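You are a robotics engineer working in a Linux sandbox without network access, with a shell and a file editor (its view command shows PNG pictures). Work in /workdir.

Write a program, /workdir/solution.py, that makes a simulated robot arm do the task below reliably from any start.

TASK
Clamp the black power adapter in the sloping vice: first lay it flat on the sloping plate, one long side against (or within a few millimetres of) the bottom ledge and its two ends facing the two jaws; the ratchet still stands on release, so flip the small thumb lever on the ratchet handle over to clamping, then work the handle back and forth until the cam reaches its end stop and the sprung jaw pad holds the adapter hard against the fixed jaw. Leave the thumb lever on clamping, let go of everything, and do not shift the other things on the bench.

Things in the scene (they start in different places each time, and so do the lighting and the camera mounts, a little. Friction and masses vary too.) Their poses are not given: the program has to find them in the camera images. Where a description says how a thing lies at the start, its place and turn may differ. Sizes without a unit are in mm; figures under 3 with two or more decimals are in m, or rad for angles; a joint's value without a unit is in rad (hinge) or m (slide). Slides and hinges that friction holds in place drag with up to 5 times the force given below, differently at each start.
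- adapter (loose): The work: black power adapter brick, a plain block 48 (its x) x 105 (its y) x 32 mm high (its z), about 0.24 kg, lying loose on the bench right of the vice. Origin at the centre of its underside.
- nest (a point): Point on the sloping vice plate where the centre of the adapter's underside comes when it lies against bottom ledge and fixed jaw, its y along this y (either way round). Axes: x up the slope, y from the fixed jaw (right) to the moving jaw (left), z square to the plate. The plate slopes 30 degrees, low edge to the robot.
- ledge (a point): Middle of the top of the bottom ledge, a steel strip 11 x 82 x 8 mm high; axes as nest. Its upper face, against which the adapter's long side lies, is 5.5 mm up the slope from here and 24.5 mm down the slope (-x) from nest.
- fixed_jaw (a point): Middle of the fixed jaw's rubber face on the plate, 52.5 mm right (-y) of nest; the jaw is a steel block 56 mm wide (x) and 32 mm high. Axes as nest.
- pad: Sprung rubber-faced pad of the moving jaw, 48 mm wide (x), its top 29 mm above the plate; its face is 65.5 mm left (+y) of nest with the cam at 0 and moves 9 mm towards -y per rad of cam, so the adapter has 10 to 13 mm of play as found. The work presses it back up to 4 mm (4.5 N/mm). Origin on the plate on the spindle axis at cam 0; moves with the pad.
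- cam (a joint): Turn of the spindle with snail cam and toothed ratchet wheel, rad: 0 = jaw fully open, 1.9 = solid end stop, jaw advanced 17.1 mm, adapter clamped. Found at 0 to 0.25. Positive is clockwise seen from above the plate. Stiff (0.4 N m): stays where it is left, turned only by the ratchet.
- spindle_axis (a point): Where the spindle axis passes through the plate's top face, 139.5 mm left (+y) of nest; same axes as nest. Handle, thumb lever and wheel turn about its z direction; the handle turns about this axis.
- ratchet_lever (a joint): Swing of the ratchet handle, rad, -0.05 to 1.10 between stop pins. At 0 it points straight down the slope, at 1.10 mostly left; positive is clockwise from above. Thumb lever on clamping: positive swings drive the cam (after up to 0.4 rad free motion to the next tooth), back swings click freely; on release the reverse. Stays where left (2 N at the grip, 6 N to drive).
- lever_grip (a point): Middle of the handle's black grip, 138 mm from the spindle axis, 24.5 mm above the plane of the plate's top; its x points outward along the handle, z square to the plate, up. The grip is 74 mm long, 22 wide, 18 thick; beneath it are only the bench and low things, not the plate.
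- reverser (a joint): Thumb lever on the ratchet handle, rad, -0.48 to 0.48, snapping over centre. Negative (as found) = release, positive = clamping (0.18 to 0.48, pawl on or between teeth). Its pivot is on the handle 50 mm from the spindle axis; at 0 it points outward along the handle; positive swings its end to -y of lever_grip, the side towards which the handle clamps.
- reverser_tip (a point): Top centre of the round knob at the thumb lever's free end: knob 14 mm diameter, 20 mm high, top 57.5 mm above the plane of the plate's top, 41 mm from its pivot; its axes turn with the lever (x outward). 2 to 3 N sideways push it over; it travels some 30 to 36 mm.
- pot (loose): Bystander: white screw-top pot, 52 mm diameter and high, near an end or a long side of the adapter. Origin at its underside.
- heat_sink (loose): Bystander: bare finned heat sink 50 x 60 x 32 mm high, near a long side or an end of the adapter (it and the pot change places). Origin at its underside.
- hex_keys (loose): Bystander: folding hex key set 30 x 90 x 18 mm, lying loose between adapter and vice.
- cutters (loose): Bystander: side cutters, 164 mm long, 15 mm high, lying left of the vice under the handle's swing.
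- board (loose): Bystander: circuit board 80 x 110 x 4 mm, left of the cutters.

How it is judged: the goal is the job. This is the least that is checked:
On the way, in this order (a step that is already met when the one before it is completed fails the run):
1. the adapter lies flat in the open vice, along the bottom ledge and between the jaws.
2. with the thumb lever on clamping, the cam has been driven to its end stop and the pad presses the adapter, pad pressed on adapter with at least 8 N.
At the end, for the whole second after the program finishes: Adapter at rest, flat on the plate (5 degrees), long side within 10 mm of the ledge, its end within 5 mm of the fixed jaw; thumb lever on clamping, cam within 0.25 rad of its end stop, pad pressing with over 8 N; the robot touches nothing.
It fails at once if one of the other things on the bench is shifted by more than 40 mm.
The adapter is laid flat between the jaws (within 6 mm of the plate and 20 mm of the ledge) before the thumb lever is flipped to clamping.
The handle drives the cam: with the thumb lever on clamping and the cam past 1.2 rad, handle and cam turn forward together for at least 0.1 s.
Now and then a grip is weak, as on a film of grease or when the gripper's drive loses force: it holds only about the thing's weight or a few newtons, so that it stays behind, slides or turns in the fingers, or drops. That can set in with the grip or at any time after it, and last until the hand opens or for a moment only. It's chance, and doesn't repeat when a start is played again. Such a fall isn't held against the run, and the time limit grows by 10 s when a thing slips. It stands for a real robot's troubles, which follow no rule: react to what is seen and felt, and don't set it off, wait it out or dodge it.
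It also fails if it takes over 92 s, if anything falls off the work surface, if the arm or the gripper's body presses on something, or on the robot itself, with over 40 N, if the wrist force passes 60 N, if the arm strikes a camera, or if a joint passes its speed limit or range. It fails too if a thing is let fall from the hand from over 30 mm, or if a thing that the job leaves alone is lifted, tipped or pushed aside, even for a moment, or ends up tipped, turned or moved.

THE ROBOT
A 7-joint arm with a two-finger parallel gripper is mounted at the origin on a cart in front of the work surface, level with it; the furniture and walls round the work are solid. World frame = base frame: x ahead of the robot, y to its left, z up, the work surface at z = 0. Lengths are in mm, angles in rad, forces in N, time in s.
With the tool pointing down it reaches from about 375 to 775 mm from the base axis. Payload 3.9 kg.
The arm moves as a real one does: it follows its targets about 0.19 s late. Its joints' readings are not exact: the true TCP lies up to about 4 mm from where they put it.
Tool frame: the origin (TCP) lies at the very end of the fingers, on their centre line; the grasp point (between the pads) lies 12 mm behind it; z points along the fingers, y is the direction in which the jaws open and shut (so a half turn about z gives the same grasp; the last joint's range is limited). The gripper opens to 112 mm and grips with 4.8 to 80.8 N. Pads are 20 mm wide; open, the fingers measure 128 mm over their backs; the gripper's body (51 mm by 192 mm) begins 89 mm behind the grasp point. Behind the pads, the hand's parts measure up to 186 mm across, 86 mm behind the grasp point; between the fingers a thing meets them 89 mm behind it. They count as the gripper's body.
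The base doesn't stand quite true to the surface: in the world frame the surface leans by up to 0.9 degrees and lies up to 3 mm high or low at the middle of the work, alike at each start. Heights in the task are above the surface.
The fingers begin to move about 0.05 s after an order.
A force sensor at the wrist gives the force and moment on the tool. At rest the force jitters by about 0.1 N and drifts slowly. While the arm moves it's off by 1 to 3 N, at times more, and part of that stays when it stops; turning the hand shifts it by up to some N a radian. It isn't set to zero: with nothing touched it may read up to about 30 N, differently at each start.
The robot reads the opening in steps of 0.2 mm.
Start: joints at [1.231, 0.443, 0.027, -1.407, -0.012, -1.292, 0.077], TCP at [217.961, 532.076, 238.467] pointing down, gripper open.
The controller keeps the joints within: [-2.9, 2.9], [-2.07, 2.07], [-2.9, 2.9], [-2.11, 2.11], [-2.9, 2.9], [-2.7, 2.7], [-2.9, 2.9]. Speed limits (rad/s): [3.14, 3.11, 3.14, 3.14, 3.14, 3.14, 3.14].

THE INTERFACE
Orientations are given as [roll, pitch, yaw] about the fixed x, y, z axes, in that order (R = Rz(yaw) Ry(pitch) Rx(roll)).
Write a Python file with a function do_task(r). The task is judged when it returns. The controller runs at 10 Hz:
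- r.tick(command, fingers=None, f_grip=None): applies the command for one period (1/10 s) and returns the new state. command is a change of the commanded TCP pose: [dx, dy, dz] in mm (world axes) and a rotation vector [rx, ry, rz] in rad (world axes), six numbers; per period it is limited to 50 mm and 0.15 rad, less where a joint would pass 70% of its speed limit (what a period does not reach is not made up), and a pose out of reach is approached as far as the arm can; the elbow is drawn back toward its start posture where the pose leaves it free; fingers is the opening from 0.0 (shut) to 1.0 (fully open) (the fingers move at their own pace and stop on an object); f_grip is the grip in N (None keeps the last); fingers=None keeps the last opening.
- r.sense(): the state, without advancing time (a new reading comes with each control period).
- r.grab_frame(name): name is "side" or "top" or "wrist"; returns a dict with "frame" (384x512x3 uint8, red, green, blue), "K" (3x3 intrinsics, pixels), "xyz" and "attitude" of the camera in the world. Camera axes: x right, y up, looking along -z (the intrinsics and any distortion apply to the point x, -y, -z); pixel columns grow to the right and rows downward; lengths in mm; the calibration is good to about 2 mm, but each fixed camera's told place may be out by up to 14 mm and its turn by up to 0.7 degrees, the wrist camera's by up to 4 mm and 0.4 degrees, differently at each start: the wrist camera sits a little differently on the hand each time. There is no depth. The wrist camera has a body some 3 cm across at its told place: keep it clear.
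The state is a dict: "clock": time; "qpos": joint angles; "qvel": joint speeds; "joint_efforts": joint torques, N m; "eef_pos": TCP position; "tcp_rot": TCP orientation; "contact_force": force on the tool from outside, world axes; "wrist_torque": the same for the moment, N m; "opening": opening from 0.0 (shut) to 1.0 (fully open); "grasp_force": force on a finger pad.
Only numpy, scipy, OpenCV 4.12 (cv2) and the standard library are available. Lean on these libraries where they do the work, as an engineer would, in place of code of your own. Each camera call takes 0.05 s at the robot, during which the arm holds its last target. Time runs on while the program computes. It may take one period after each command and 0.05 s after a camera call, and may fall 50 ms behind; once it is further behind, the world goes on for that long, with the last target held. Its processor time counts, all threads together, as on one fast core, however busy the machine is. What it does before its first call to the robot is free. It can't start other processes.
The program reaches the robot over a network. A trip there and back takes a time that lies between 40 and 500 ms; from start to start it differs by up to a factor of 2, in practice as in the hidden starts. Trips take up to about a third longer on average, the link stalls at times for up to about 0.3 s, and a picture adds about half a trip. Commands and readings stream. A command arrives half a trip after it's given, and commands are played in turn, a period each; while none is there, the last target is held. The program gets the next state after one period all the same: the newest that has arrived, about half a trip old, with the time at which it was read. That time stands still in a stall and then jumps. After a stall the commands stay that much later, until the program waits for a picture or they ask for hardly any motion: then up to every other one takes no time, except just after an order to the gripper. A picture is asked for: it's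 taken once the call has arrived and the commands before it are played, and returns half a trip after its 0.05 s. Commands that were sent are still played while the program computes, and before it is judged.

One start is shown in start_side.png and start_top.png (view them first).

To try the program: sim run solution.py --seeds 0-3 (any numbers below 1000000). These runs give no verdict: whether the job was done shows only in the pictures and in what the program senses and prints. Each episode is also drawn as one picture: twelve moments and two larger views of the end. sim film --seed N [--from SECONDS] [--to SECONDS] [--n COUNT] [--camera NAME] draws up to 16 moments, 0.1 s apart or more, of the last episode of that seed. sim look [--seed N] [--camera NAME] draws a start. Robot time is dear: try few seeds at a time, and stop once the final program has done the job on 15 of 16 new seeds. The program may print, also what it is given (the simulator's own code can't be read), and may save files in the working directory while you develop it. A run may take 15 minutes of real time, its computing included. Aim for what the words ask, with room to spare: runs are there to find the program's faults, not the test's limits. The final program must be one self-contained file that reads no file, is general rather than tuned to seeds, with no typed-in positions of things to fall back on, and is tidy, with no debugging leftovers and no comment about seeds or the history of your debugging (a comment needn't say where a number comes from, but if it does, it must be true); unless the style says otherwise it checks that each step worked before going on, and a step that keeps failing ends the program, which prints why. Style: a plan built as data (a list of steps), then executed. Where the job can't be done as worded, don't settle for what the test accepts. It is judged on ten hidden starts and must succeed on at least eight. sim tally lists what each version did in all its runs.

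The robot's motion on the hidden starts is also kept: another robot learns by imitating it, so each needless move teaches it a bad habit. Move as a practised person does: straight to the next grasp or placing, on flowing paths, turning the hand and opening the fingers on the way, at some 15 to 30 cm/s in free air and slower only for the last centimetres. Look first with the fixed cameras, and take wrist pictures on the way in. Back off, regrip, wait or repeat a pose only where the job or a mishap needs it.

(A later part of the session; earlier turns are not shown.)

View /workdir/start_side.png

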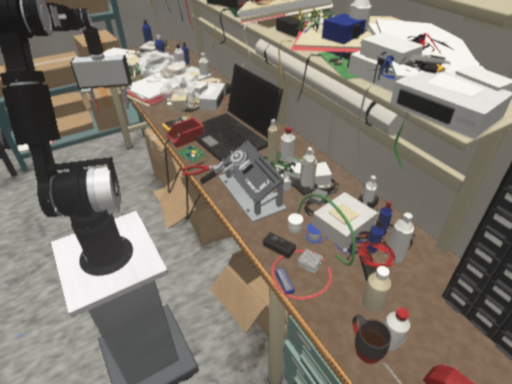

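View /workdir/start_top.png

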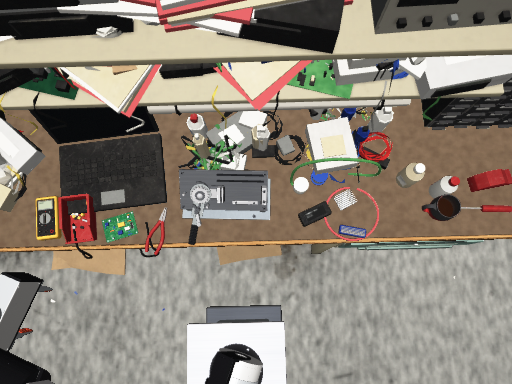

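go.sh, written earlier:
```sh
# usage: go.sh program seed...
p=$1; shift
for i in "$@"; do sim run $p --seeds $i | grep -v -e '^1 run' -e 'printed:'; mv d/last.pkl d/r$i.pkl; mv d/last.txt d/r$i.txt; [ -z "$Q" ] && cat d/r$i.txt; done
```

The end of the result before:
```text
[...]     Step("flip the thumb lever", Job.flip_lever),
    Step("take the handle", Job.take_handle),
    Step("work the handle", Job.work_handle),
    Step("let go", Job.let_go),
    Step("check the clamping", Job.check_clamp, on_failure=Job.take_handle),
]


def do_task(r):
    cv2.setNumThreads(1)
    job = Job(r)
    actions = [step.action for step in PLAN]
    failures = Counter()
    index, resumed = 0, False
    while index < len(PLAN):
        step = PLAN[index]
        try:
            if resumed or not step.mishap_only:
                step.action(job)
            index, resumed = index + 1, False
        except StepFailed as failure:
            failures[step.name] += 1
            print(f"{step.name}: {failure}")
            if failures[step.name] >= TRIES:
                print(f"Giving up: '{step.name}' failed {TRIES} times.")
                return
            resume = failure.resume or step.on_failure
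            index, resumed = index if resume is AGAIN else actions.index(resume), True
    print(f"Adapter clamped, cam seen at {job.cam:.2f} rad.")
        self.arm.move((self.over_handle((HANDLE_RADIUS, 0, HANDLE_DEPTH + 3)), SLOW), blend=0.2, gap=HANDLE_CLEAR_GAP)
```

```bash
cd /workdir && cat -n solution.py | sed -n 1,450p
```

```bash
cd /workdir && cat -n solution.py | sed -n '450,$p'
```

```bash
cd /workdir && cat t9.py; cat dev.py; cat go.sh; cat ed.py; cat mk.sh; cat m4.py | head -40; sim tally
```

```text
     1	"""Clamp the power adapter in the sloping ratchet vice.
     2	
     3	The top camera gives a first idea of where things are. Wrist pictures, matched against edge
     4	models of the parts, refine that before each contact and check each result. The job is the list
     5	PLAN at the end of this file. Lengths are in mm, angles in rad, forces in N; poses are 4x4 matrices.
     6	"""
     7	from collections import Counter, namedtuple
     8	from itertools import product
     9	
    10	import cv2
    11	import numpy as np
    12	from numpy.linalg import inv, norm
    13	from scipy.ndimage import map_coordinates, uniform_filter1d
    14	from scipy.optimize import least_squares
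    15	from scipy.spatial.transform import Rotation, Slerp
    16	
    17	# The work and the vice. An adapter pose has its origin under the centre and x along the length.
    18	ADAPTER = np.array([105.0, 48.0, 32.0])
    19	SLOPE = np.radians(30)
    20	NEST_HEIGHT = 106.0         # above the bench
    21	SPINDLE_Y, LEDGE_X, PLAY_AT_OPEN = 139.5, -24.5, 13.0
    22	PAD_PER_RAD, CAM_STOP, CAM_AS_FOUND = 9.0, 1.9, 0.125
    23	LEVER_PIVOT, LEVER_LENGTH, KNOB_TOP = 50.0, 41.0, 57.5
    24	TOOTH = 2 * np.pi / 18      # pitch of the ratchet wheel
    25	CLICK = 0.11                # back swing beyond a tooth before the pawl drops behind it
    26	STOP_SWING = 1.035          # the cam meets its stop at this handle angle, give or take whole teeth
    27	SWING_LOW, SWING_HIGH = 0.04, 0.99
    28	
    29	# The hand. Leaning it about the closing direction keeps the wrist away from the arm's base.
    30	PERIOD = 0.1
    31	FULL_OPENING = 112.0
    32	WIDE_GAP, HANDLE_CLEAR_GAP = 72.0, 54.0     # finger gaps to pass over adapter or knob, and handle
    33	BODY_ROW = 276              # below this row the wrist picture shows only the gripper
    34	SHOULDER, WRIST_TO_TIP = (0.0, 0.0, 277.0), 351.0
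    35	FOLDED_REACH = 395.0        # from shoulder to wrist, with the elbow near its limit
    36	FULL_REACH = 790.0          # from the base's axis to the tool pointing down
    37	ADAPTER_GRIP, ADAPTER_LEAN = 16.0, 0.25
    38	HANDLE_RADIUS, HANDLE_DEPTH, HANDLE_LEAN = 152.0, 20.0, 0.62
    39	HANDLE_GAP = 25.0           # a loose hold: clamped on the handle, the arm would fight its bearing
    40	HANDLE_GRIP = 18.0          # a finger pushing with twice the grip gives way, which caps the force
    41	HANDLE_FLEX = 0.005         # rad by which the hand runs ahead of the handle per N of finger force
    42	FAST, MEDIUM, SLOW = 280.0, 160.0, 60.0     # mm/s
    43	TURN_RATE = 1.1             # rad/s
    44	TRIES = 4
    45	AGAIN = object()            # as a place to resume: the step that has just failed
    46	
    47	
    48	class StepFailed(Exception):
    49	    """A step did not have its effect; `resume` may name the action to go back to."""
    50	
    51	    def __init__(self, reason, resume=None):
    52	        super().__init__(reason)
    53	        self.resume = resume
    54	
    55	
    56	# ------------------------------------------------------------------------------------ geometry
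    57	
    58	def pose(xyz=(0, 0, 0), rotvec=(0, 0, 0)):
    59	    T = np.eye(4)
    60	    T[:3, :3] = cv2.Rodrigues(np.array(rotvec, float))[0]
    61	    T[:3, 3] = xyz
    62	    return T
    63	
    64	
    65	def pose_from_rpy(xyz, rpy):
    66	    return pose(xyz, Rotation.from_euler("xyz", rpy).as_rotvec())
    67	
    68	
    69	def rotvec_of(T):
    70	    return Rotation.from_matrix(T[:3, :3]).as_rotvec()
    71	
    72	
    73	def heading_of(T):
    74	    return np.arctan2(T[1, 0], T[0, 0])
    75	
    76	
    77	def apply(T, points):
    78	    return np.asarray(points, float) @ T[:3, :3].T + T[:3, 3]
    79	
    80	
    81	def unit(v):
    82	    return v / norm(v, axis=-1, keepdims=True)
    83	
    84	
    85	FLIP = pose(rotvec=(np.pi, 0, 0))
    86	HALF_TURN = pose(rotvec=(0, 0, np.pi))
    87	
    88	
    89	def tool_at(xyz, heading=0.0, lean=0.0):
    90	    """Tool pointing down in a z-up frame, its camera towards `heading` and leaning that way."""
    91	    return pose(xyz, (0, 0, heading)) @ FLIP @ pose(rotvec=(0, -lean, 0))
    92	
    93	
    94	def least_lean(frame, xyz, heading):
    95	    """The smallest lean with which the arm can hold the tool there without folding up."""
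    96	    for lean in np.arange(0.22, 0.5, 0.02):
    97	        wrist = apply(frame @ tool_at(xyz, heading, lean), (0, 0, -WRIST_TO_TIP))
    98	        if norm(wrist - SHOULDER) > FOLDED_REACH:
    99	            break
   100	    return lean
   101	
   102	
   103	def bench_under(T, to_left=0.0):
   104	    return pose((T[0, 3], T[1, 3] + to_left, 0))
   105	
   106	
   107	def seat_frame(nest, offset):
   108	    """Adapter pose lengthwise in the vice, offset from the nest."""
   109	    return nest @ pose(offset, (0, 0, -np.pi / 2))
   110	
   111	
   112	def jaw_frame(nest, cam):
   113	    return nest @ pose((0, -PAD_PER_RAD * cam, 0))
   114	
   115	
   116	def handle_frame(nest, swing):
   117	    """On the spindle axis in the plate's plane, x outward along the handle."""
   118	    return nest @ pose((0, SPINDLE_Y, 0), (0, 0, np.pi - swing))
   119	
   120	
   121	def lever_frame(handle, angle):
   122	    return handle @ pose((LEVER_PIVOT, 0, 0), (0, 0, -angle))
   123	
   124	
   125	GRASP = tool_at((-2, 0, 17), lean=ADAPTER_LEAN)     # fingertips high enough to clear the ledge
   126	
   127	
   128	# --------------------------------------------------------------------------------- edge models
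   129	
   130	class Marks:
   131	    """Edges on a part: rows of point, tangent and direction to the darker side."""
   132	
   133	    def __init__(self, *rows):
   134	        self.rows = np.vstack(rows)
   135	
   136	    def edges(self, view, T):
   137	        """Edge points on the part, and their normals in the picture towards the dark side."""
   138	        point, tangent, darker = np.hsplit(self.rows, 3)
   139	        uv = view.project(apply(T, point))
   140	        normal = unit(view.project(apply(T, point + tangent)) - uv)[:, ::-1] * (1, -1)
   141	        side = np.sum((view.project(apply(T, point + darker)) - uv) * normal, axis=1)
   142	        return point, normal * np.sign(side)[:, None]
   143	
   144	
   145	class Solid:
   146	    """A box with rounded edges, seen as an outline darker than its background."""
   147	
   148	    def __init__(self, centre, size, radius):
   149	        signs = np.array(list(product((-1, 1), repeat=3)))
   150	        ball = unit(np.array(list(product((0, 1, 2), repeat=3))[1:]))
   151	        corner = np.array(size) / 2 - radius + radius * ball
   152	        self.points = np.unique((signs[:, None] * corner).reshape(-1, 3), axis=0) + centre
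   153	
   154	    def edges(self, view, T):
   155	        """Points along the outline, and their inward normals in the picture."""
   156	        uv = view.project(apply(T, self.points))
   157	        hull = cv2.convexHull(uv.astype(np.float32), returnPoints=False)[:, 0]
   158	        hull = np.append(hull, hull[0])
   159	        sides = np.diff(uv[hull], axis=0)
   160	        arc = np.r_[0, np.cumsum(norm(sides, axis=1))]
   161	        at = np.linspace(0, arc[-1], 100, endpoint=False)
   162	        point = np.column_stack([np.interp(at, arc, c) for c in self.points[hull].T])
   163	        return point, unit(sides[np.searchsorted(arc, at, "right") - 1])[:, ::-1] * (-1, 1)
   164	
   165	
   166	def line(a, b, darker, count):
   167	    a, b = np.array(a, float), np.array(b, float)
   168	    return [np.r_[a + (b - a) * t, unit(b - a), darker] for t in np.linspace(0.12, 0.88, count)]
   169	
   170	
   171	def rectangle(x0, x1, y0, y1, z, bright, along_x, along_y):
   172	    s = 1 if bright else -1
   173	    return (line((x0, y0, z), (x0, y1, z), (-s, 0, 0), along_y)
   174	            + line((x1, y0, z), (x1, y1, z), (s, 0, 0), along_y)
   175	            + line((x0, y0, z), (x1, y0, z), (0, -s, 0), along_x)
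   176	            + line((x0, y1, z), (x1, y1, z), (0, s, 0), along_x))
   177	
   178	
   179	def circle(centre, radius, bright, span=np.pi):
   180	    a = np.linspace(-span, span, 20, endpoint=False)
   181	    out = np.column_stack([np.cos(a), np.sin(a), 0 * a])
   182	    return np.hstack([centre + radius * out, np.cross((0, 0, 1), out), out if bright else -out])
   183	
   184	
   185	VICE_MARKS = Marks(
   186	    rectangle(36, 42, -59, 90, 0, False, 2, 14),                        # slots in the plate
   187	    rectangle(56, 62, -59, 90, 0, False, 2, 14),
   188	    rectangle(-35.5, LEDGE_X, -41, 41, 8, True, 4, 10),                 # ledge
   189	    rectangle(-27.7, 27.7, -68, -52.3, 32, True, 10, 4),                # fixed jaw
   190	    line((-60, -40, 0), (-60, 110, 0), (1, 0, 0), 12),                  # plate's low edge
   191	    line((-111, -83, -49.6), (-111, 215.5, -49.6), (-1, 0, 0), 16),     # base's front edge
   192	    line((-111, -83, -49.6), (-89, -83, -62.3), (0, -1, 0), 4),         # base's right edge
   193	    circle((0, SPINDLE_Y, 35), 15.5, False),                            # hub of the wheel
   194	    circle((0, SPINDLE_Y, 19.3), 33.5, True, 1.0))                      # rim of the handle's head
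   195	JAW_MARKS = Marks(*[line((side * 17, 88, 31), (side * 25, 88, 31), (0, 1, 0), 6)        # jaw's back
   196	                    + line((side * 24.7, 78, 31), (side * 24.7, 88, 31), (side, 0, 0), 3)
   197	                    + line((side * 15, 92, 14), (side * 15, 105, 14), (side, 0, 0), 3)  # its slide
   198	                    for side in (-1, 1)])
   199	KNOB_MARKS = Marks(circle((LEVER_LENGTH, 0, KNOB_TOP), 7, True))
   200	GRIP_SOLID = Solid((138, 0, 24.5), (74, 22, 18), 3)
   201	ADAPTER_SOLID = Solid((0, 0, ADAPTER[2] / 2), ADAPTER - 0.4, 6)  # blur eats into a dark outline
   202	PAD_SOLIDS = [Solid((0, side * 57.15, -31.1), (16.7, 3.7, 49.4), 0.3) for side in (-1, 1)]
   203	
   204	
   205	# -------------------------------------------------------------------------------------- vision
   206	
   207	def sample(image, uv):
   208	    return map_coordinates(image, [uv[..., 1], uv[..., 0]], order=1, mode="nearest")
   209	
   210	
   211	class View:
   212	    """A picture with its camera pose (x right, y down, z ahead) and a mask of usable pixels."""
   213	
   214	    def __init__(self, shot):
   215	        self.rgb = shot["frame"].astype(np.float32)
   216	        self.grey = cv2.cvtColor(self.rgb, cv2.COLOR_RGB2GRAY)
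   217	        self.K = shot["K"]
   218	        self.camera = pose_from_rpy(shot["xyz"], shot["attitude"]) @ FLIP
   219	        self.clear = np.zeros(self.grey.shape, np.float32)
   220	        self.clear[1:-1, 1:-1] = 1
   221	
   222	    def project(self, points):
   223	        q = (points - self.camera[:3, 3]) @ self.camera[:3, :3] @ self.K.T
   224	        return q[..., :2] / q[..., 2:]
   225	
   226	    def on_plane(self, uv, plane):
   227	        """Where the ray through a pixel meets the xy plane of a pose."""
   228	        ray = self.camera[:3, :3] @ inv(self.K) @ np.r_[uv, 1]
   229	        eye, normal = self.camera[:3, 3], plane[:3, 2]
   230	        return eye + ray * ((plane[:3, 3] - eye) @ normal) / (ray @ normal)
   231	
   232	    def hide(self, points):
   233	        hull = cv2.convexHull(np.round(self.project(points)).astype(np.int32))
   234	        cv2.fillConvexPoly(self.clear, hull, 0)
   235	
   236	    def sees(self, uv):
   237	        return sample(self.clear, uv) > 0.5
   238	
   239	    def contrast(self, uv, normal, offsets):
   240	        """Fall in brightness across edge points, at a range of offsets along their normals."""
   241	        at = uv[:, None] + offsets[:, None] * normal[:, None]
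   242	        step = 0.8 * normal[:, None]
   243	        return (sample(self.grey, at - step) - sample(self.grey, at + step)) * self.sees(at)
   244	
   245	
   246	def snap(view, shape, T, reach):
   247	    """The picture's edges near a shape's: (points, normals, pixels found, count in sight)."""
   248	    point, normal = shape.edges(view, T)
   249	    uv = view.project(apply(T, point))
   250	    seen = view.sees(uv - 2 * normal) & view.sees(uv + 2 * normal)
   251	    offsets = np.arange(-reach, reach + 0.1, 0.25)
   252	    contrast = view.contrast(uv, normal, offsets)
   253	    height, peak = contrast.max(axis=1), offsets[contrast.argmax(axis=1)]
   254	    good = seen & (height > 6) & (np.abs(peak) < reach)
   255	    weight = np.maximum(contrast - 0.7 * height[:, None], 0)
   256	    weight = (weight * (np.abs(offsets - peak[:, None]) < 1.3))[good]
   257	    shift = weight @ offsets / weight.sum(axis=1)
   258	    return point[good], normal[good], uv[good] + shift[:, None] * normal[good], seen.sum()
   259	
   260	
   261	def fit(view, parts, spread, reaches=(6, 3, 2)):
   262	    """Pull model edges onto the picture's edges.
   263	
   264	    parts(x) lists (shape, pose) for parameters x, which are expected within `spread` of zero.
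   265	    Returns x and, for each part, the share of its visible edge that then matches.
   266	    """
   267	    spread = np.array(spread, float)
   268	    x = np.zeros(len(spread))
   269	
   270	    def errors(x, found):
   271	        return [np.sum((view.project(apply(T, point)) - pixel) * normal, axis=1)
   272	                for (_, T), (point, normal, pixel, _) in zip(parts(x), found)]
   273	
   274	    def residuals(x, found, reach):
   275	        e = np.concatenate(errors(x, found))
   276	        return np.r_[e / np.hypot(0.5, e / reach), x / spread]      # outliers level off
   277	
   278	    for reach in reaches:
   279	        found = [snap(view, shape, T, reach) for shape, T in parts(x)]
   280	        x = least_squares(residuals, x, x_scale=spread, max_nfev=8, args=(found, reach)).x
   281	    return x, [np.sum(np.abs(e) < 0.9) / max(f[3], 12) for e, f in zip(errors(x, found), found)]
   282	
   283	
   284	def fit_pose(view, shape, T, spread):
   285	    """Refine one pose along and about its own axes: (pose, share of edge that matches)."""
   286	    x, (match,) = fit(view, lambda x: [(shape, T @ pose(x[:3], x[3:]))], spread)
   287	    return T @ pose(x[:3], x[3:]), match
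   288	
   289	
   290	def edge_score(view, shape, T):
   291	    """How well a shape's edges show in the picture at a pose, from 0 to 1."""
   292	    point, normal = shape.edges(view, T)
   293	    uv = view.project(apply(T, point))
   294	    contrast = view.contrast(uv, normal, np.arange(-2.0, 2.1)).max(axis=1)
   295	    return np.clip(contrast / 20, 0, 1).sum() / max(view.sees(uv).sum(), 0.4 * len(uv))
   296	
   297	
   298	def search(view, shape, poses, radius):
   299	    """The best match of a shape among candidate poses, each slid up to `radius` pixels."""
   300	    blurred = cv2.GaussianBlur(view.grey, (0, 0), 0.8)
   301	    gradient = np.dstack([cv2.Sobel(blurred, -1, 1, 0), cv2.Sobel(blurred, -1, 0, 1)]) / 8
   302	    gradient *= (view.clear / np.hypot(norm(gradient, axis=2), 5))[..., None]
   303	    gradient = np.pad(gradient, ((radius, radius), (radius, radius), (0, 0)))
   304	    results = []
   305	    for T in poses:
   306	        point, normal = shape.edges(view, T)
   307	        uv = np.round(view.project(apply(T, point))).astype(int)
   308	        inside = ((uv >= 0) & (uv < view.grey.shape[::-1])).all(axis=1)
   309	        uv, normal = uv[inside], normal[inside]
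   310	        low, high = uv.min(axis=0), uv.max(axis=0) + 1
   311	        kernel = np.zeros((*(high - low)[::-1], 2), np.float32)
   312	        kernel[uv[:, 1] - low[1], uv[:, 0] - low[0]] = -normal
   313	        window = gradient[low[1]:high[1] + 2 * radius, low[0]:high[0] + 2 * radius]
   314	        _, score, _, at = cv2.minMaxLoc(cv2.matchTemplate(window, kernel, cv2.TM_CCORR))
   315	        moved = T.copy()
   316	        moved[:3, 3] = view.on_plane(view.project(T[:3, 3]) + at - radius, pose(T[:3, 3]))
   317	        results.append((score, moved))
   318	    return max(results, key=lambda result: result[0])[1]
   319	
   320	
   321	def find_vice(view):
   322	    """The nest's pose in the top picture, and the share of its edges that match."""
   323	    middle = view.on_plane(view.K[:2, 2], pose((0, 0, NEST_HEIGHT)))
   324	    tilt = pose(rotvec=(0, -SLOPE, 0))
   325	    turns = [pose(middle, (0, 0, yaw)) @ tilt for yaw in np.arange(-0.4, 0.41, 0.04)]
   326	    base = search(view, VICE_MARKS, turns, 70) @ inv(tilt)
   327	
   328	    def nest(x):
   329	        return base @ pose((x[0], x[1], 0), (0, 0, x[2])) @ tilt
   330	
   331	    x, (match,) = fit(view, lambda x: [(VICE_MARKS, nest(x))], (10, 10, 0.05), (2, 1.5))
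   332	    return nest(x), match
   333	
   334	
   335	def find_swing(view, nest):
   336	    """The handle angle that best explains a bright bar ending in a black grip."""
   337	    bar = list(product(range(60, 96, 5), (-5, 0, 5), [35]))
   338	    grip = list(product(range(108, 170, 6), (-8, -4, 0, 4, 8), [30]))
   339	
   340	    def contrast(swing):
   341	        bright, dark = (sample(view.grey, view.project(apply(handle_frame(nest, swing), points)))
   342	                        for points in (bar, grip))
   343	        return 0.5 * bright.mean() - np.minimum(dark, 110).mean()
   344	
   345	    return max(np.arange(-0.1, 1.16, 0.01), key=contrast)
   346	
   347	
   348	def find_dark_patch(view, support, half_span):
   349	    """The best dark, adapter-sized patch on a plane near its origin: (pose, contrast 0 to 1)."""
   350	    pixel, reach = 3.0, 26
   351	    count = (2 * np.array(half_span) / pixel).astype(int) + 1
   352	    xy = (np.moveaxis(np.indices(count), 0, -1) - (count - 1) / 2) * pixel
   353	    points = apply(support, np.dstack([xy, np.full(count, ADAPTER[2])]))
   354	    reachable = norm(points[..., :2], axis=2) < FULL_REACH
   355	    uv = view.project(points)
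   356	    seen = view.sees(uv)
   357	    if not seen.any():
   358	        return support, 0.0
   359	    value = sample(view.rgb.max(axis=2), uv)
   360	    dark = np.clip(2.8 - 3.2 * value / np.median(value[seen]), 0, 1)
   361	    dark = np.where(seen, dark, 0.4).astype(np.float32)
   362	    grid = (np.moveaxis(np.indices((2 * reach + 1,) * 2), 0, -1) - reach) * pixel
   363	    results = []
   364	    for yaw in np.arange(0, np.pi, np.pi / 30):
   365	        outside = (np.abs(grid @ pose(rotvec=(0, 0, yaw))[:2, :2]) - ADAPTER[:2] / 2).max(axis=2)
   366	        core, rim = outside < -1, (outside > 4) & (outside < 14)
   367	        score = cv2.filter2D(dark, -1, (core / core.sum() - rim / rim.sum()).astype(np.float32))
   368	        at = np.unravel_index((score * reachable).argmax(), score.shape)
   369	        results.append((support @ pose((*xy[at], 0), (0, 0, yaw)), score[at]))
   370	    return max(results, key=lambda result: result[1])
   371	
   372	
   373	def find_adapter(view, supports, half_span):
   374	    """The adapter lying on one of the supporting planes: (pose, confidence from 0 to 1)."""
   375	    results = []
   376	    for support in supports:
   377	        rough, contrast = find_dark_patch(view, support, half_span)
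   378	        T, match = fit_pose(view, ADAPTER_SOLID, rough, (5, 5, 4, 0.003, 0.003, 0.05))
   379	        results.append((T, contrast * match))
   380	        if match < 0.85:                            # it may lie propped up on something
   381	            T, match = fit_pose(view, ADAPTER_SOLID, T, (5, 5, 6, 0.1, 0.1, 0.05))
   382	            results.append((T, contrast * (match - 0.1)))
   383	    return max(results, key=lambda result: result[1])
   384	
   385	
   386	def find_held_adapter(view, expected):
   387	    """The adapter between the pads, where it may have slid or turned: (pose, share matching)."""
   388	    def refine(T, turn):
   389	        return fit_pose(view, ADAPTER_SOLID, T, (4, 0.7, 4, 0.003, turn, 0.003))
   390	
   391	    def slipped(turn):
   392	        pivot = pose((0, 0, 24))
   393	        slides = [expected @ pivot @ pose((x, 0, z), (0, turn, 0)) @ inv(pivot)
   394	                  for x, z in product(range(-18, 19, 3), range(-15, 1, 5))]
   395	        return refine(max(slides, key=lambda T: edge_score(view, ADAPTER_SOLID, T)), 0.08)
   396	
   397	    T, match = refine(expected, 0.003)
   398	    if match < 0.85:
   399	        other, other_match = max(map(slipped, np.arange(-3, 4) * 0.15), key=lambda result: result[1])
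   400	        if other_match > match + 0.1:
   401	            return other, other_match
   402	    return T, match
   403	
   404	
   405	def find_finger_room(view, adapter):
   406	    """Where along the adapter, and how far open, the fingers come down on bare bench.
   407	
   408	    The other things are grey, white or blue against the brown bench.
   409	    Returns (shift, gap, share of the fingers' footprint that is not bare).
   410	    """
   411	    red, green, blue = np.moveaxis(cv2.GaussianBlur(view.rgb, (0, 0), 1) + 1, 2, 0)
   412	    view.hide(apply(adapter, ADAPTER_SOLID.points * 1.06))
   413	    around = view.project(apply(adapter, list(product(range(-90, 91, 6), range(-90, 91, 6), [0]))))
   414	    bench = np.percentile(sample(blue / red, around[view.sees(around)]), 25)
   415	    things = view.clear * (blue / red > 1.22 * bench) * (green < 1.2 * np.maximum(red, blue))
   416	
   417	    def covered(shift, gap):
   418	        footprint = [(shift + x, side * (gap / 2 + y), 17) for side in (-1, 1)
   419	                     for x in range(-14, 17, 3) for y in range(0, 11, 2)]
   420	        return sample(things, view.project(apply(adapter, footprint))).mean()
   421	
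   422	    choices = [(shift, gap, covered(shift, gap)) for shift in range(-28, 29, 7)
   423	               for gap in (WIDE_GAP, 64, 57)]
   424	    return min(choices, key=lambda c: c[2] + 0.0005 * abs(c[0]) - 0.0006 * c[1])
   425	
   426	
   427	def find_lever(view, handle):
   428	    """The thumb lever's angle, from the bright top of its knob."""
   429	    return max(np.arange(-0.54, 0.55, 0.03), key=lambda angle: max(
   430	        edge_score(view, KNOB_MARKS, lever_frame(handle, angle) @ pose((dx, 0, 0)))
   431	        for dx in (-1.5, 0, 1.5)))
   432	
   433	
   434	def find_mount_error(view, tool):
   435	    """The wrist camera's true pose in its told frame, from the orange pads of the open hand."""
   436	    view.grey = 200 - 2 * np.clip(view.rgb[..., 0] - 1.3 * view.rgb[..., 1], 0, 50)
   437	    view.clear[BODY_ROW:] = 0
   438	
   439	    def pads(x):
   440	        seen_at = view.camera @ inv(view.camera @ pose(x[:3], x[3:])) @ tool
   441	        return [(pad, seen_at) for pad in PAD_SOLIDS]
   442	
   443	    x, matches = fit(view, pads, [2.5] * 3 + [0.004] * 3, (9, 4, 2, 2))
   444	    return pose(x[:3], x[3:]), min(matches)
   445	
   446	
   447	# -------------------------------------------------------------------------------------- motion
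   448	
   449	def glide(path, duration, blend):
   450	    """One sample per period of path(times), with start, corners and end rounded over `blend` s."""
```

```text
   450	    """One sample per period of path(times), with start, corners and end rounded over `blend` s."""
   451	    fine = np.arange(-blend, duration + blend + 2 * PERIOD, 0.01)
   452	    values = path(np.clip(fine, 0, duration))
   453	    for share in (0.6, 0.4):
   454	        values = uniform_filter1d(values, int(100 * blend * share) | 1, axis=0, mode="nearest")
   455	    times = np.arange(PERIOD - blend / 2, duration + blend / 2 + PERIOD, PERIOD)
   456	    return values[np.searchsorted(fine, times)]
   457	
   458	
   459	class Arm:
   460	    """The robot, commanded by absolute tool poses, finger gaps in mm and grips in N."""
   461	
   462	    def __init__(self, robot):
   463	        self.robot = robot
   464	        self.state = robot.sense()
   465	        self.target = self.tool
   466	        self.mount = self.mount_error = None
   467	
   468	    @property
   469	    def tool(self):
   470	        return pose_from_rpy(self.state["eef_pos"], self.state["tcp_rot"])
   471	
   472	    @property
   473	    def gap(self):
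   474	        return self.state["opening"] * FULL_OPENING
   475	
   476	    @property
   477	    def finger_force(self):
   478	        return self.state["grasp_force"]
   479	
   480	    @property
   481	    def lag(self):
   482	        return norm((self.tool - self.target)[:3, 3])
   483	
   484	    def tick(self, target, gap=None, grip=None):
   485	        change = np.r_[target[:3, 3] - self.target[:3, 3], rotvec_of(target @ inv(self.target))]
   486	        self.state = self.robot.tick(change, None if gap is None else gap / FULL_OPENING, grip)
   487	        self.target = target
   488	
   489	    def follow(self, targets, gap=None, grip=None, until=None):
   490	        """Play one target per period. Returns True if `until` cut that short."""
   491	        for target in targets:
   492	            self.tick(target, gap, grip)
   493	            if until and until():
   494	                return True
   495	        return False
   496	
   497	    def hold(self, periods, **options):
   498	        return self.follow([self.target] * periods, **options)
   499	
   500	    def move(self, *legs, blend=0.5, **options):
   501	        """Flow through (pose, speed) legs. Returns True if `until` cut that short."""
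   502	        poses = np.array([self.target] + [T for T, _ in legs])
   503	        turns = Rotation.from_matrix(poses[:, :3, :3])
   504	        travel = norm(np.diff(poses[:, :3, 3], axis=0), axis=1) / [speed for _, speed in legs]
   505	        turning = (turns[1:] * turns[:-1].inv()).magnitude() / TURN_RATE
   506	        knots = np.r_[0, np.cumsum(np.maximum(travel, turning) + 0.001)]
   507	
   508	        def path(times):
   509	            xyz = np.column_stack([np.interp(times, knots, c) for c in poses[:, :3, 3].T])
   510	            return np.hstack([xyz, Slerp(knots, turns)(times).as_matrix().reshape(-1, 9)])
   511	
   512	        rows = glide(path, knots[-1], blend)
   513	        rotvecs = Rotation.from_matrix(rows[:, 3:].reshape(-1, 3, 3)).as_rotvec()
   514	        return self.follow(map(pose, rows[:, :3], rotvecs), **options)
   515	
   516	    def bump_guard(self, limit):
   517	        """A test for whether the wrist force has changed by more than `limit` since now."""
   518	        start = self.state["contact_force"]
   519	        return lambda: norm(self.state["contact_force"] - start) > limit
   520	
   521	    def back_off(self, distance, **options):
   522	        """Withdraw along the fingers from where the tool really is."""
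   523	        self.move((self.tool @ pose((0, 0, -distance)), MEDIUM), blend=0.3, **options)
   524	
   525	    def calibrate_camera(self):
   526	        """With the hand open and at rest, learn how the wrist camera sits on it."""
   527	        view = View(self.robot.grab_frame("wrist"))
   528	        self.mount = inv(self.tool) @ view.camera
   529	        self.mount_error, match = find_mount_error(view, self.tool)
   530	        return match
   531	
   532	    def look(self):
   533	        """A wrist picture with the hand masked out, and the tool pose at which it was taken."""
   534	        view = View(self.robot.grab_frame("wrist"))
   535	        self.state = self.robot.sense()
   536	        tool = view.camera @ inv(self.mount)
   537	        view.camera = view.camera @ self.mount_error
   538	        if self.lag > 6 and not self.hold(7, until=lambda: self.lag < 3):
   539	            self.target = self.tool     # the controller does not make up what it could not reach
   540	        view.clear[BODY_ROW:] = 0
   541	        sections = ((2, 11, 9), (-58, 12, 16), (-90, 20, 45))   # depth, half width, thickness
   542	        for side in (-1, 1):
   543	            view.hide(apply(tool, [(x, side * (self.gap / 2 + y), z) for z, half, back in sections
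   544	                                   for x in (-half, half) for y in (-2, back)]))
   545	        return view, tool
   546	
   547	
   548	class Ratchet:
   549	    """Counts teeth: the handle angles at which the pawl will bite and the cam meet its stop."""
   550	
   551	    def __init__(self, cam, swing, lever):
   552	        to_go = CAM_STOP - cam
   553	        free = 0.55 - lever         # the higher the pawl rides on a tooth, the further the next one
   554	        self.stop = STOP_SWING + TOOTH * round((swing + free + to_go - STOP_SWING) / TOOTH)
   555	        self.bite = self.stop - to_go
   556	
   557	    def swing_back(self):
   558	        """Count off as many teeth as fit the swing and are needed; returns the angle to go to."""
   559	        spare = CLICK + 0.07
   560	        room = (self.bite - spare - SWING_LOW) // TOOTH
   561	        teeth = max(min(room, round((self.stop - STOP_SWING) / TOOTH)), 1)
   562	        self.bite -= teeth * TOOTH
   563	        self.stop -= teeth * TOOTH
   564	        return self.bite - spare
   565	
   566	
   567	# ------------------------------------------------------------------------------------- the job
   568	
   569	class Job:
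   570	    """What is known about the scene, and the actions of the plan. Each checks its own result."""
   571	
   572	    def __init__(self, robot):
   573	        self.arm = Arm(robot)
   574	        self.home = self.arm.tool
   575	        self.nest = self.swing = self.lever = None
   576	        self.cam = CAM_AS_FOUND
   577	        self.adapter = None         # where it was last seen or lost
   578	        self.held = None            # its pose in the tool frame
   579	        self.disturbed = False      # whether it has left the place where it was found
   580	        self.hand_swing = None      # the commanded handle angle
   581	        self.flips = 0
   582	        self.effort = None          # the finger force it takes to drive the cam
   583	        self.stop_felt = False
   584	
   585	    def survey(self):
   586	        view = View(self.arm.robot.grab_frame("top"))
   587	        self.nest, match = find_vice(view)
   588	        if match < 0.6:
   589	            raise StepFailed("the vice is not in the top picture")
   590	        self.swing = find_swing(view, self.nest)
   591	        self.adapter, confidence = find_adapter(view, [bench_under(self.nest, -370)], (230, 300))
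   592	        if confidence < 0.5:
   593	            raise StepFailed("the adapter is not in the top picture")
   594	        if self.arm.calibrate_camera() < 0.6:
   595	            raise StepFailed("the finger pads are not in the wrist picture")
   596	
   597	    # The adapter
   598	
   599	    def grasp_adapter(self):
   600	        arm = self.arm
   601	        self.face_adapter()
   602	        above = self.adapter @ pose((-35, 0, 80)) @ GRASP
   603	        if (inv(self.nest) @ above)[1, 3] > -190:
   604	            above[2, 3] = max(above[2, 3], self.nest[2, 3] + 70)    # fallen close to the vice
   605	        self.travel(above, gap=WIDE_GAP)
   606	        view, _ = arm.look()
   607	        self.locate_adapter(view)
   608	        on_bench = self.adapter[2, 3] < 30
   609	        shift, gap, covered = find_finger_room(view, self.adapter) if on_bench else (0, 66, 0)
   610	        if self.disturbed and covered > 0.08:
   611	            raise StepFailed("there is no room for the fingers beside the adapter")
   612	        near, down = (self.adapter @ pose((shift, 0, z)) @ GRASP for z in (28, 0))
   613	        if arm.move((near, MEDIUM), (down, SLOW), gap=gap, until=arm.bump_guard(10)):
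   614	            arm.back_off(40)
   615	            raise StepFailed("the fingers met something beside the adapter")
   616	        self.disturbed = True
   617	        arm.hold(12, gap=0, grip=ADAPTER_GRIP, until=lambda: arm.finger_force > ADAPTER_GRIP * 0.7)
   618	        if abs(arm.gap - ADAPTER[1]) > 4 or arm.finger_force < ADAPTER_GRIP * 0.7:
   619	            reason = f"no firm grip across the adapter ({arm.gap:.0f} mm, {arm.finger_force:.0f} N)"
   620	            arm.hold(3, gap=gap)
   621	            arm.back_off(40)
   622	            raise StepFailed(reason)
   623	        x, _, z = (inv(arm.tool) @ self.adapter)[:3, 3]
   624	        self.held = pose((x, 0, z), rotvec_of(inv(GRASP)))     # the pads centre and square it
   625	
   626	    def face_adapter(self):
   627	        """Of the adapter's two ends, turn its x to the one further out and further right."""
   628	        wanted = unit(self.adapter[:3, 3]) - self.nest[:3, 1]
   629	        if self.adapter[:3, 0] @ wanted < 0:
   630	            self.adapter = self.adapter @ HALF_TURN
   631	
   632	    def travel(self, goal, gap):
   633	        """Move the empty hand; on a long way, arc over the vice and round the arm's base."""
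   634	        start = self.arm.target
   635	        legs = [(goal, FAST)]
   636	        if norm((goal - start)[:2, 3]) > 130:
   637	            via = start[:3, 3] + 0.65 * (goal - start)[:3, 3]
   638	            via[:2] *= max(1, 450 / norm(via[:2]))
   639	            via[2] = self.nest[2, 3] + 115
   640	            heading = heading_of(start) + 0.65 * (heading_of(goal) - heading_of(start))
   641	            legs.insert(0, (tool_at(via, heading, 0.65 * ADAPTER_LEAN), FAST))
   642	        self.arm.move(*legs, blend=0.7, gap=gap)
   643	
   644	    def locate_adapter(self, view):
   645	        """Find the adapter under the hand: on the bench or, after a mishap, on the vice."""
   646	        bench = bench_under(self.adapter)
   647	        if self.disturbed:
   648	            T, confidence = find_adapter(view, [bench, self.nest], (160, 160))
   649	        else:
   650	            T, confidence = find_adapter(view, [bench], (100, 100))
   651	        if confidence < 0.35:
   652	            raise StepFailed("the adapter is not under the hand", resume=Job.search_adapter)
   653	        if not self.disturbed:
   654	            self.nest[:2, 3] += (T - self.adapter)[:2, 3]       # the top camera's error
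   655	        self.adapter = T
   656	        self.face_adapter()
   657	
   658	    def search_adapter(self):
   659	        """Move out of the top camera's way and look for the adapter all round the vice."""
   660	        self.travel(self.home, gap=WIDE_GAP)
   661	        view = View(self.arm.robot.grab_frame("top"))
   662	        self.adapter, confidence = max(find_adapter(view, [bench_under(self.nest, -270)], (230, 400)),
   663	                                       find_adapter(view, [self.nest], (100, 130)),
   664	                                       key=lambda result: result[1])
   665	        if confidence < 0.55:
   666	            raise StepFailed("the adapter is nowhere to be seen lying flat")
   667	
   668	    def seat(self, offset):
   669	        """Tool pose that holds the adapter at an offset from midway between the jaws."""
   670	        midway = (PLAY_AT_OPEN - PAD_PER_RAD * self.cam) / 2
   671	        return seat_frame(self.nest, np.add(offset, (0, midway, 0))) @ inv(self.held)
   672	
   673	    def dropped(self):
   674	        return self.arm.gap < ADAPTER[1] - 6
   675	
   676	    def fail_dropped(self):
   677	        """Expect the adapter where it would have fallen to, and go back to look at it there."""
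   678	        lost = self.arm.tool @ self.held
   679	        x, y, _ = (inv(self.nest) @ lost)[:3, 3]
   680	        if abs(x) < 70 and y > -70:
   681	            self.adapter = self.seat((0, 0, 0)) @ self.held
   682	            raise StepFailed("the adapter slipped out over the vice", resume=Job.check_seat)
   683	        self.adapter = pose((*lost[:2, 3], 0), (0, 0, heading_of(lost)))
   684	        raise StepFailed("the adapter slipped out of the fingers", resume=Job.grasp_adapter)
   685	
   686	    def carry_adapter(self):
   687	        arm = self.arm
   688	        legs = [(self.seat((34, 0, 46)), 200)]      # just over the jaws, plumb above its seat
   689	        if norm((legs[0][0] - arm.target)[:2, 3]) > 150:
   690	            legs[:0] = [(pose((0, 0, 70)) @ arm.target, 200), (self.seat((25, -140, 60)), FAST)]
   691	        elif arm.target[2, 3] < legs[0][0][2, 3] - 15:
   692	            lift = legs[0][0][2, 3] - arm.target[2, 3]
   693	            legs[:0] = [(pose((0, 0, lift)) @ arm.target, MEDIUM)]
   694	        if arm.move(*legs, blend=0.6, until=self.dropped):
   695	            self.fail_dropped()
   696	        view, tool = arm.look()
   697	        if self.dropped():
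   698	            self.fail_dropped()
   699	        T, match = find_held_adapter(view, tool @ self.held)
   700	        if match < 0.4:
   701	            raise StepFailed("cannot make out how the adapter sits in the fingers")
   702	        self.held = inv(tool) @ T
   703	        view.hide(apply(tool @ self.held, ADAPTER_SOLID.points * 1.06))
   704	        rough = search(view, VICE_MARKS, [self.nest], 35)
   705	        nest, match = fit_pose(view, VICE_MARKS, rough, (8, 8, 4, 0.006, 0.015, 0.03))
   706	        if match < 0.6:
   707	            raise StepFailed("the vice is not under the adapter")
   708	        self.nest = nest
   709	
   710	    def lay_adapter(self):
   711	        arm = self.arm
   712	        bumped = arm.bump_guard(8)
   713	
   714	        def interrupted():
   715	            return bumped() or self.dropped()
   716	
   717	        legs = (self.seat((8, 0, 15)), 110), (self.seat((3, 0, 4)), 45), (self.seat((0, 0, -0.5)), 20)
   718	        if not arm.move(*legs, blend=0.4, until=interrupted):
   719	            arm.hold(6, until=lambda: interrupted() or arm.lag < 2)
   720	        height = (inv(self.nest) @ arm.tool @ self.held)[2, 3]
   721	        if height > 6:
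   722	            arm.move((arm.tool, FAST), blend=0.1)
   723	            if self.dropped():
   724	                self.fail_dropped()
   725	            raise StepFailed("the adapter met something above its seat")
   726	        self.adapter = self.seat((0, 0, 0)) @ self.held
   727	        arm.hold(2, gap=WIDE_GAP)
   728	
   729	    def check_seat(self):
   730	        expected = self.adapter
   731	        if not self.seated(self.inspect(WIDE_GAP)):
   732	            self.adapter = expected
   733	            raise StepFailed("the adapter does not lie flat along the ledge")
   734	
   735	    def seated(self, view):
   736	        self.adapter, match = fit_pose(view, ADAPTER_SOLID, self.adapter, (4, 3, 2, 0.02, 0.02, 0.04))
   737	        error = inv(seat_frame(self.nest, (0, 0, 0))) @ self.adapter
   738	        along, across, up = error[:3, 3]
   739	        return (match > 0.55 and -PLAY_AT_OPEN - 3 < along < 4 and abs(across) < 4.5 and abs(up) < 4
   740	                and norm(rotvec_of(error)) < 0.08)
   741	
   742	    # The ratchet
   743	
   744	    def over_handle(self, xyz, lean=HANDLE_LEAN, swing=None):
   745	        """Tool pose in the handle's frame, fingers to either side, camera towards the spindle."""
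   746	        handle = handle_frame(self.nest, self.swing if swing is None else swing)
   747	        return handle @ tool_at(xyz, np.pi, lean)
   748	
   749	    def inspect(self, gap):
   750	        """Rise to a view of the whole vice, and measure nest, cam and handle."""
   751	        spot = (50 - 35 * self.swing, 0, 120)
   752	        lean = least_lean(handle_frame(self.nest, self.swing), spot, np.pi)
   753	        legs = [(self.over_handle(spot, lean), 220)]
   754	        if (inv(self.nest) @ self.arm.target)[2, 3] < 60:
   755	            legs.insert(0, (self.arm.target @ pose((0, 0, -42)), MEDIUM))
   756	        self.arm.move(*legs, gap=gap)
   757	        view, _ = self.arm.look()
   758	        self.nest, match = fit_pose(view, VICE_MARKS, self.nest, (4, 4, 4, 0.02, 0.02, 0.02))
   759	        rough = max(np.arange(-0.1, 2.05, 0.1),
   760	                    key=lambda cam: edge_score(view, JAW_MARKS, jaw_frame(self.nest, cam)))
   761	        x, (jaw_match,) = fit(view, lambda x: [(JAW_MARKS, jaw_frame(self.nest, rough + x[0]))],
   762	                              [0.2], (3, 2))
   763	        self.cam = np.clip(rough + x[0], 0, CAM_STOP)
   764	        if match < 0.6 or jaw_match < 0.4:
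   765	            raise StepFailed("cannot make out the vice and its moving jaw", resume=AGAIN)
   766	        self.measure_handle(view)
   767	        return view
   768	
   769	    def measure_handle(self, view):
   770	        def grip(swing):
   771	            return handle_frame(self.nest, swing)
   772	
   773	        rough = max(self.swing + np.arange(-0.25, 0.26, 0.01),
   774	                    key=lambda swing: edge_score(view, GRIP_SOLID, grip(swing)))
   775	        x, (match,) = fit(view, lambda x: [(GRIP_SOLID, grip(rough + x[0]))], [0.02], (3, 2))
   776	        if match > 0.3:
   777	            self.swing = rough + x[0]
   778	        self.lever = find_lever(view, handle_frame(self.nest, self.swing))
   779	
   780	    def flip_lever(self):
   781	        """Straddle the knob, sweep it across with one finger, and slide out over the grip."""
   782	        arm = self.arm
   783	        end = -38 - 6 * self.flips
   784	        self.flips += 1
   785	        legs = ((self.over_handle((92, 0, 80)), MEDIUM), (self.over_handle((92, 2, 46)), 90),
   786	                (self.over_handle((92, end, 46)), SLOW))
   787	        if arm.move(*legs, blend=0.4, gap=WIDE_GAP, grip=10, until=arm.bump_guard(18)):
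   788	            arm.back_off(35)
   789	        else:
   790	            arm.hold(1)
   791	            arm.move((self.over_handle((122, end + 14, 49)), 120),
   792	                     (self.over_handle((HANDLE_RADIUS - 8, 0, 52)), 120), blend=0.4)
   793	        self.measure_handle(arm.look()[0])
   794	        if self.lever < 0.05:
   795	            arm.back_off(30)
   796	            raise StepFailed("the thumb lever is still on release")
   797	
   798	    def take_handle(self):
   799	        arm = self.arm
   800	        legs = [(self.over_handle((HANDLE_RADIUS, 0, HANDLE_DEPTH)), 70)]
   801	        if norm((legs[0][0] - arm.target)[:3, 3]) > 50:
   802	            legs.insert(0, (self.over_handle((HANDLE_RADIUS - 8, 0, 60)), MEDIUM))
   803	        if arm.move(*legs, blend=0.4, gap=HANDLE_CLEAR_GAP, until=arm.bump_guard(12)):
   804	            arm.back_off(35)
   805	            self.measure_handle(arm.look()[0])
   806	            raise StepFailed("a finger landed on the handle")
   807	        if not arm.hold(10, gap=HANDLE_GAP, grip=HANDLE_GRIP, until=lambda: arm.gap < HANDLE_GAP + 4):
   808	            arm.back_off(45, gap=HANDLE_CLEAR_GAP)
   809	            raise StepFailed("the fingers do not close round the handle")
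   810	        self.hand_swing = self.swing
   811	
   812	    def felt_swing(self, direction):
   813	        """The handle's angle, from the position of a hand that pushes it in a direction."""
   814	        x, y, _ = (inv(handle_frame(self.nest, 0)) @ self.arm.tool)[:3, 3]
   815	        lead = (self.arm.gap / 2 - 11) / HANDLE_RADIUS + HANDLE_FLEX * self.arm.finger_force
   816	        return -np.arctan2(y, x) - direction * lead
   817	
   818	    def stroke(self, goal, direction, beyond=-0.03):
   819	        """Swing briskly to `goal`, then gently on until the handle itself is `beyond` it.
   820	
   821	        The arm gives under load, so only the felt angle tells how far the handle has come.
   822	        Returns True if the handle stayed behind: it resisted, or pushed the fingers apart.
   823	        """
   824	        arm = self.arm
   825	        limit = min(self.effort + 4, HANDLE_GRIP) if self.effort else HANDLE_GRIP - 3
   826	        angles = [self.hand_swing, goal, goal + 0.35 * direction]
   827	        knots = np.r_[0, np.cumsum(np.abs(np.diff(angles)) / (0.95, 0.14))]
   828	        for angle in glide(lambda times: np.interp(times, knots, angles), knots[-1], 0.4):
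   829	            self.hand_swing = angle
   830	            arm.tick(self.over_handle((HANDLE_RADIUS, 0, HANDLE_DEPTH), swing=angle),
   831	                     HANDLE_GAP, limit + 3)
   832	            self.swing = self.felt_swing(direction)
   833	            if arm.finger_force > limit or arm.gap > HANDLE_GAP + 5:
   834	                self.stop_felt = direction > 0 and arm.finger_force > limit
   835	                return True
   836	            if direction * (self.swing - goal) > beyond:
   837	                return False
   838	        return True
   839	
   840	    def work_handle(self):
   841	        """Swing the handle back and forth until it will go no further."""
   842	        ratchet = Ratchet(self.cam, self.swing, self.lever)
   843	        self.stop_felt = False
   844	        for _ in range(8):
   845	            if ratchet.stop < STOP_SWING + TOOTH / 2:
   846	                if self.stroke(ratchet.stop - 0.02, 1, beyond=0.055):
   847	                    return
   848	                ratchet.stop += TOOTH       # the count was a tooth ahead
   849	            elif ratchet.bite < SWING_HIGH - 0.12:
   850	                if self.stroke(SWING_HIGH, 1):
   851	                    return
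   852	                self.effort = self.arm.finger_force
   853	            ratchet.bite = max(ratchet.bite, self.swing)
   854	            if self.stroke(ratchet.swing_back(), -1):
   855	                return
   856	
   857	    def let_go(self):
   858	        """Open, and take the hand back to where the handle is, so that it stops pushing."""
   859	        self.arm.move((self.over_handle((HANDLE_RADIUS, 0, HANDLE_DEPTH + 3)), SLOW), blend=0.2, gap=HANDLE_CLEAR_GAP)
   860	
   861	    def check_clamp(self):
   862	        view = self.inspect(HANDLE_CLEAR_GAP)
   863	        if self.lever < 0.05:
   864	            raise StepFailed("the thumb lever is not on clamping", resume=Job.flip_lever)
   865	        if self.cam < CAM_STOP - 0.2 or not self.stop_felt:
   866	            if self.stop_felt and self.effort:
   867	                self.effort += 3        # what felt like the stop was only stiffness
   868	            raise StepFailed(f"the end stop was not reached (cam at {self.cam:.2f} rad)")
   869	        self.adapter = seat_frame(self.nest, (0, 0, 0))
   870	        if not self.seated(view):
   871	            raise StepFailed("the adapter does not lie flat between the jaws", resume=AGAIN)
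   872	
   873	
   874	# ------------------------------------------------------------------------------------ the plan
   875	
   876	Step = namedtuple("Step", "name action on_failure mishap_only", defaults=[AGAIN, False])
   877	
   878	PLAN = [
   879	    Step("find the vice and the adapter", Job.survey),
   880	    Step("search for the adapter", Job.search_adapter, mishap_only=True),
   881	    Step("grasp the adapter", Job.grasp_adapter),
   882	    Step("carry it over the vice", Job.carry_adapter),
   883	    Step("lay it against the ledge", Job.lay_adapter, on_failure=Job.carry_adapter),
   884	    Step("check its seat", Job.check_seat, on_failure=Job.grasp_adapter),
   885	    Step("flip the thumb lever", Job.flip_lever),
   886	    Step("take the handle", Job.take_handle),
   887	    Step("work the handle", Job.work_handle),
   888	    Step("let go", Job.let_go),
   889	    Step("check the clamping", Job.check_clamp, on_failure=Job.take_handle),
   890	]
   891	
   892	
   893	def do_task(r):
   894	    cv2.setNumThreads(1)
   895	    job = Job(r)
   896	    actions = [step.action for step in PLAN]
   897	    failures = Counter()
   898	    index, resumed = 0, False
   899	    while index < len(PLAN):
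   900	        step = PLAN[index]
   901	        try:
   902	            if resumed or not step.mishap_only:
   903	                step.action(job)
   904	            index, resumed = index + 1, False
   905	        except StepFailed as failure:
   906	            failures[step.name] += 1
   907	            print(f"{step.name}: {failure}")
   908	            if failures[step.name] >= TRIES:
   909	                print(f"Giving up: '{step.name}' failed {TRIES} times.")
   910	                return
   911	            resume = failure.resume or step.on_failure
   912	            index, resumed = index if resume is AGAIN else actions.index(resume), True
   913	    print(f"Adapter clamped, cam seen at {job.cam:.2f} rad.")
```

```text
import pickle,glob,time; from solution import *
np.set_printoptions(precision=2,suppress=True,linewidth=200)
for fn in ['d/r24.pkl','d/r23.pkl','d/r13.pkl']:
    L=pickle.load(open(fn,'rb'))
    for v in [v for v in L['views'] if v.tag=='carry_adapter']:
        s=pickle.load(open('d/s0.pkl','rb'));m=inv(pose_from_rpy(s['s']['eef_pos'],s['s']['tcp_rot']))@View(s['wrist']).camera
        v0=L['views'][1];v0.rgb=v0.rgb.astype(np.float32);E,_=find_mount_error(v0,v0.camera@inv(m));tool=v.camera@inv(E)@inv(m)
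        v.clear[1:276,1:-1]=1
        for side in(-1,1): v.hide(apply(tool,[(x,side*(24+y),z) for z,h,b in((2,11,9),(-58,12,16),(-90,20,45)) for x in(-h,h) for y in(-2,b)]))
        ex=tool@inv(GRASP);t=time.process_time();T,mt=find_held_adapter(v,ex);e=inv(ex)@T;print(fn,e[:3,3],rotvec_of(e)*57,round(mt,2),round(time.process_time()-t,2))
# development wrapper: records what solution.py sees and does
import sys,time,pickle,os; sys.path.insert(0,'/workdir')
import numpy as np, solution as S
np.set_printoptions(precision=2,suppress=True,linewidth=200)
L=dict(ticks=[],views=[],tag='',ev=[])
def say(*a): L['ev'].append(' '.join(str(x) for x in a))
def hook():
    fit0=S.fit
    def fit(view,parts,spread,reaches=(6,3,2)):
        x,m=fit0(view,parts,spread,reaches); view.__dict__.setdefault('fits',[]).extend(parts(x))
        sh=parts(x)[0][0]; n=[k for k,v in vars(S).items() if v is sh] or ['pads']
        say('   fit',L['tag'],n[0],x*np.where(np.array(spread)<.25,57.3,1),np.array(m)); return x,m
    S.fit=fit
    V0=S.View.__init__
    def vi(self,shot): V0(self,shot); self.tag=L['tag']; L['views'].append(self)
    S.View.__init__=vi
    fl=S.find_lever
    def find_lever(view,h):
        a=fl(view,h); sc=np.array([S.edge_score(view,S.KNOB_MARKS,S.lever_frame(h,b)) for b in np.arange(-.54,.55,.03)])
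        view.__dict__.setdefault('fits',[]).append((S.KNOB_MARKS,S.lever_frame(h,a))); view.handle=h; say('   lever',round(a,2),'neg',sc[:20].max().round(2),'pos',sc[22:].max().round(2)); return a
    S.find_lever=find_lever
    fa=S.find_adapter
    def find_adapter(*a):
        T,c=fa(*a); say('   patch',T[:3,3],round(float(c),2)); return T,c
    S.find_adapter=find_adapter
    fr=S.find_finger_room
    def room(*a):
        o=fr(*a); say('   room',o); return o
    S.find_finger_room=room
    t0=S.Arm.tick
    def tick(self,T,gap=None,grip=None):
        if L.get('meddle'): T,gap,grip=L['meddle'](self,T,gap,grip)
        t0(self,T,gap,grip); L['ticks'].append((L['tag'],T,gap,grip,self.state))
    S.Arm.tick=tick
    st=S.Job.stroke
    def stroke(self,goal,d,**k):
        n=len(L['ticks']); b=st(self,goal,d,**k); f=[t[4]['grasp_force'] for t in L['ticks'][n:]]
        say('   stroke goal %.2f cmd %.3f felt %.3f gap %.1f f med %.1f last %.1f n %d'%(goal,self.hand_swing,self.swing,self.arm.gap,np.median(f),f[-1],len(f)),b); return b
    r0=S.Ratchet.__init__
    def ri(self,cam,swing,lever): r0(self,cam,swing,lever); say('   ratchet lever %.2f free %.2f est %.2f stop %.2f'%(lever,self.bite-swing,.55-lever,self.stop))
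    S.Ratchet.__init__=ri
    S.Job.stroke=stroke
    se=S.Job.seated
    def seated(self,view):
        ok=se(self,view); e=S.inv(S.seat_frame(self.nest,(0,0,0)))@self.adapter; say('   seated',ok,e[:3,3],S.rotvec_of(e)*57.3); return ok
    S.Job.seated=seated
def prof(frame,event,arg): pass
def do_task(r):
    hook(); names={s.action:s.name for s in S.PLAN}; w={}
    for a in names:
        def f(job,a=a):
            L['tag']=a.__name__; L['job']=job; n=len(L['ticks']); f0=job.arm.state['contact_force']
            try: a(job)
            except S.StepFailed as e: say('   FAILED',e); raise
            finally:
                F=[np.linalg.norm(t[4]['contact_force']-f0) for t in L['ticks'][n:]] or [0]
                say('%.1f'%job.arm.state['clock'],a.__name__,'dF %.1f'%max(F),'q4 %.2f'%min([t[4]['qpos'][3] for t in L['ticks'][n:]] or [0]),'nest',job.nest[:3,3],'swing %.3f cam %.2f'%(job.swing,job.cam),'lag',(job.arm.tool-job.arm.target)[:3,3])
                L.setdefault('nests',[]).append((a.__name__,job.nest.copy(),None if job.held is None else job.held.copy()))
        w[a]=f; setattr(S.Job,a.__name__,f)
    S.PLAN[:]=[s._replace(action=w[s.action],on_failure=w.get(s.on_failure,s.on_failure)) for s in S.PLAN]
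    try: S.do_task(r)
    finally:
        L.pop('job',None); L.pop('meddle',None)
        for v in L['views']: v.rgb=v.rgb.astype(np.uint8)
        pickle.dump(L,open('/workdir/d/last.pkl','wb')); open('/workdir/d/last.txt','w').write('\n'.join(L['ev'])+'\n')
# usage: go.sh program seed...
p=$1; shift
for i in "$@"; do sim run $p --seeds $i | grep -v -e '^1 run' -e 'printed:'; mv d/last.pkl d/r$i.pkl; mv d/last.txt d/r$i.txt; [ -z "$Q" ] && cat d/r$i.txt; done
def edit(pairs,fn='solution.py'):
    s=open(fn).read()
    for a,b in pairs:
        if isinstance(a,tuple):
            i=s.index(a[0]);j=s.index(a[1],i);s=s[:i]+b+s[j:]
        else:
            assert s.count(a)==1,(s.count(a),a);s=s.replace(a,b)
    open(fn,'w').write(s)
# mk.sh name tag first count gap : open the fingers to `gap` for `count` ticks from tick `first` of step `tag`
cat > $1.py <<X
import sys; sys.path.insert(0,'/workdir')
import dev
n=[0]
def meddle(arm,T,gap,grip):
    if dev.L['tag']=='$2' or n[0]>$3:
        n[0]+=1
        if $3<n[0]<=$3+$4: gap=$5
        elif n[0]==$3+$4+1 and gap is None and dev.L['tag']=='$2': gap=0
    return T,gap,grip
dev.L['meddle']=meddle
do_task=dev.do_task
X
import sys; sys.path.insert(0,'/workdir')
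import dev
n=[0]
def meddle(arm,T,gap,grip):
    if dev.L['tag']=='lay_adapter' or n[0]>1:
        n[0]+=1
        if 1<n[0]<=1+2: gap=54
        elif n[0]==1+2+1 and gap is None and dev.L['tag']=='lay_adapter': gap=0
    return T,gap,grip
dev.L['meddle']=meddle
do_task=dev.do_task
versions 1-3: 33 runs
version 4, exp1.py: 1 runs, on seeds 0; peak wrist force 30 N, highest fall 0 mm, largest shift of a thing to be left alone 0 mm
version 5, exp1.py: 1 runs, on seeds 5; peak wrist force 12 N, highest fall 0 mm, largest shift of a thing to be left alone 0 mm
version 6, exp1.py: 1 runs, on seeds 3; peak wrist force 29 N, highest fall 0 mm, largest shift of a thing to be left alone 0 mm
version 7, dev.py: 1 runs, on seeds 1; peak wrist force 62 N, highest fall 0 mm, largest shift of a thing to be left alone 0 mm
version 8, dev.py: 2 runs, on seeds 2,8; peak wrist force 28 N, highest fall 0 mm, largest shift of a thing to be left alone 0 mm
version 9, dev.py: 3 runs, on seeds 12,18,26; peak wrist force 28 N, highest fall 1 mm, largest shift of a thing to be left alone 0 mm
version 10, m1.py: 1 runs, on seeds 13; peak wrist force 30 N, highest fall 0 mm, largest shift of a thing to be left alone 0 mm
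version 11, m2.py: 2 runs, on seeds 19; peak wrist force 61 N, highest fall 63 mm, largest shift of a thing to be left alone 1 mm
version 12, m3.py: 1 runs, on seeds 20; peak wrist force 26 N, highest fall 642 mm, largest shift of a thing to be left alone 0 mm
version 13, m4.py: 2 runs, on seeds 21,24; peak wrist force 22 N, highest fall 746 mm, largest shift of a thing to be left alone 0 mm
version 14, m5.py: 1 runs, on seeds 22; peak wrist force 26 N, highest fall 0 mm, largest shift of a thing to be left alone 0 mm
version 15, m6.py: 1 runs, on seeds 23; peak wrist force 30 N, highest fall 0 mm, largest shift of a thing to be left alone 0 mm
The program as it stands hasn't run.
```

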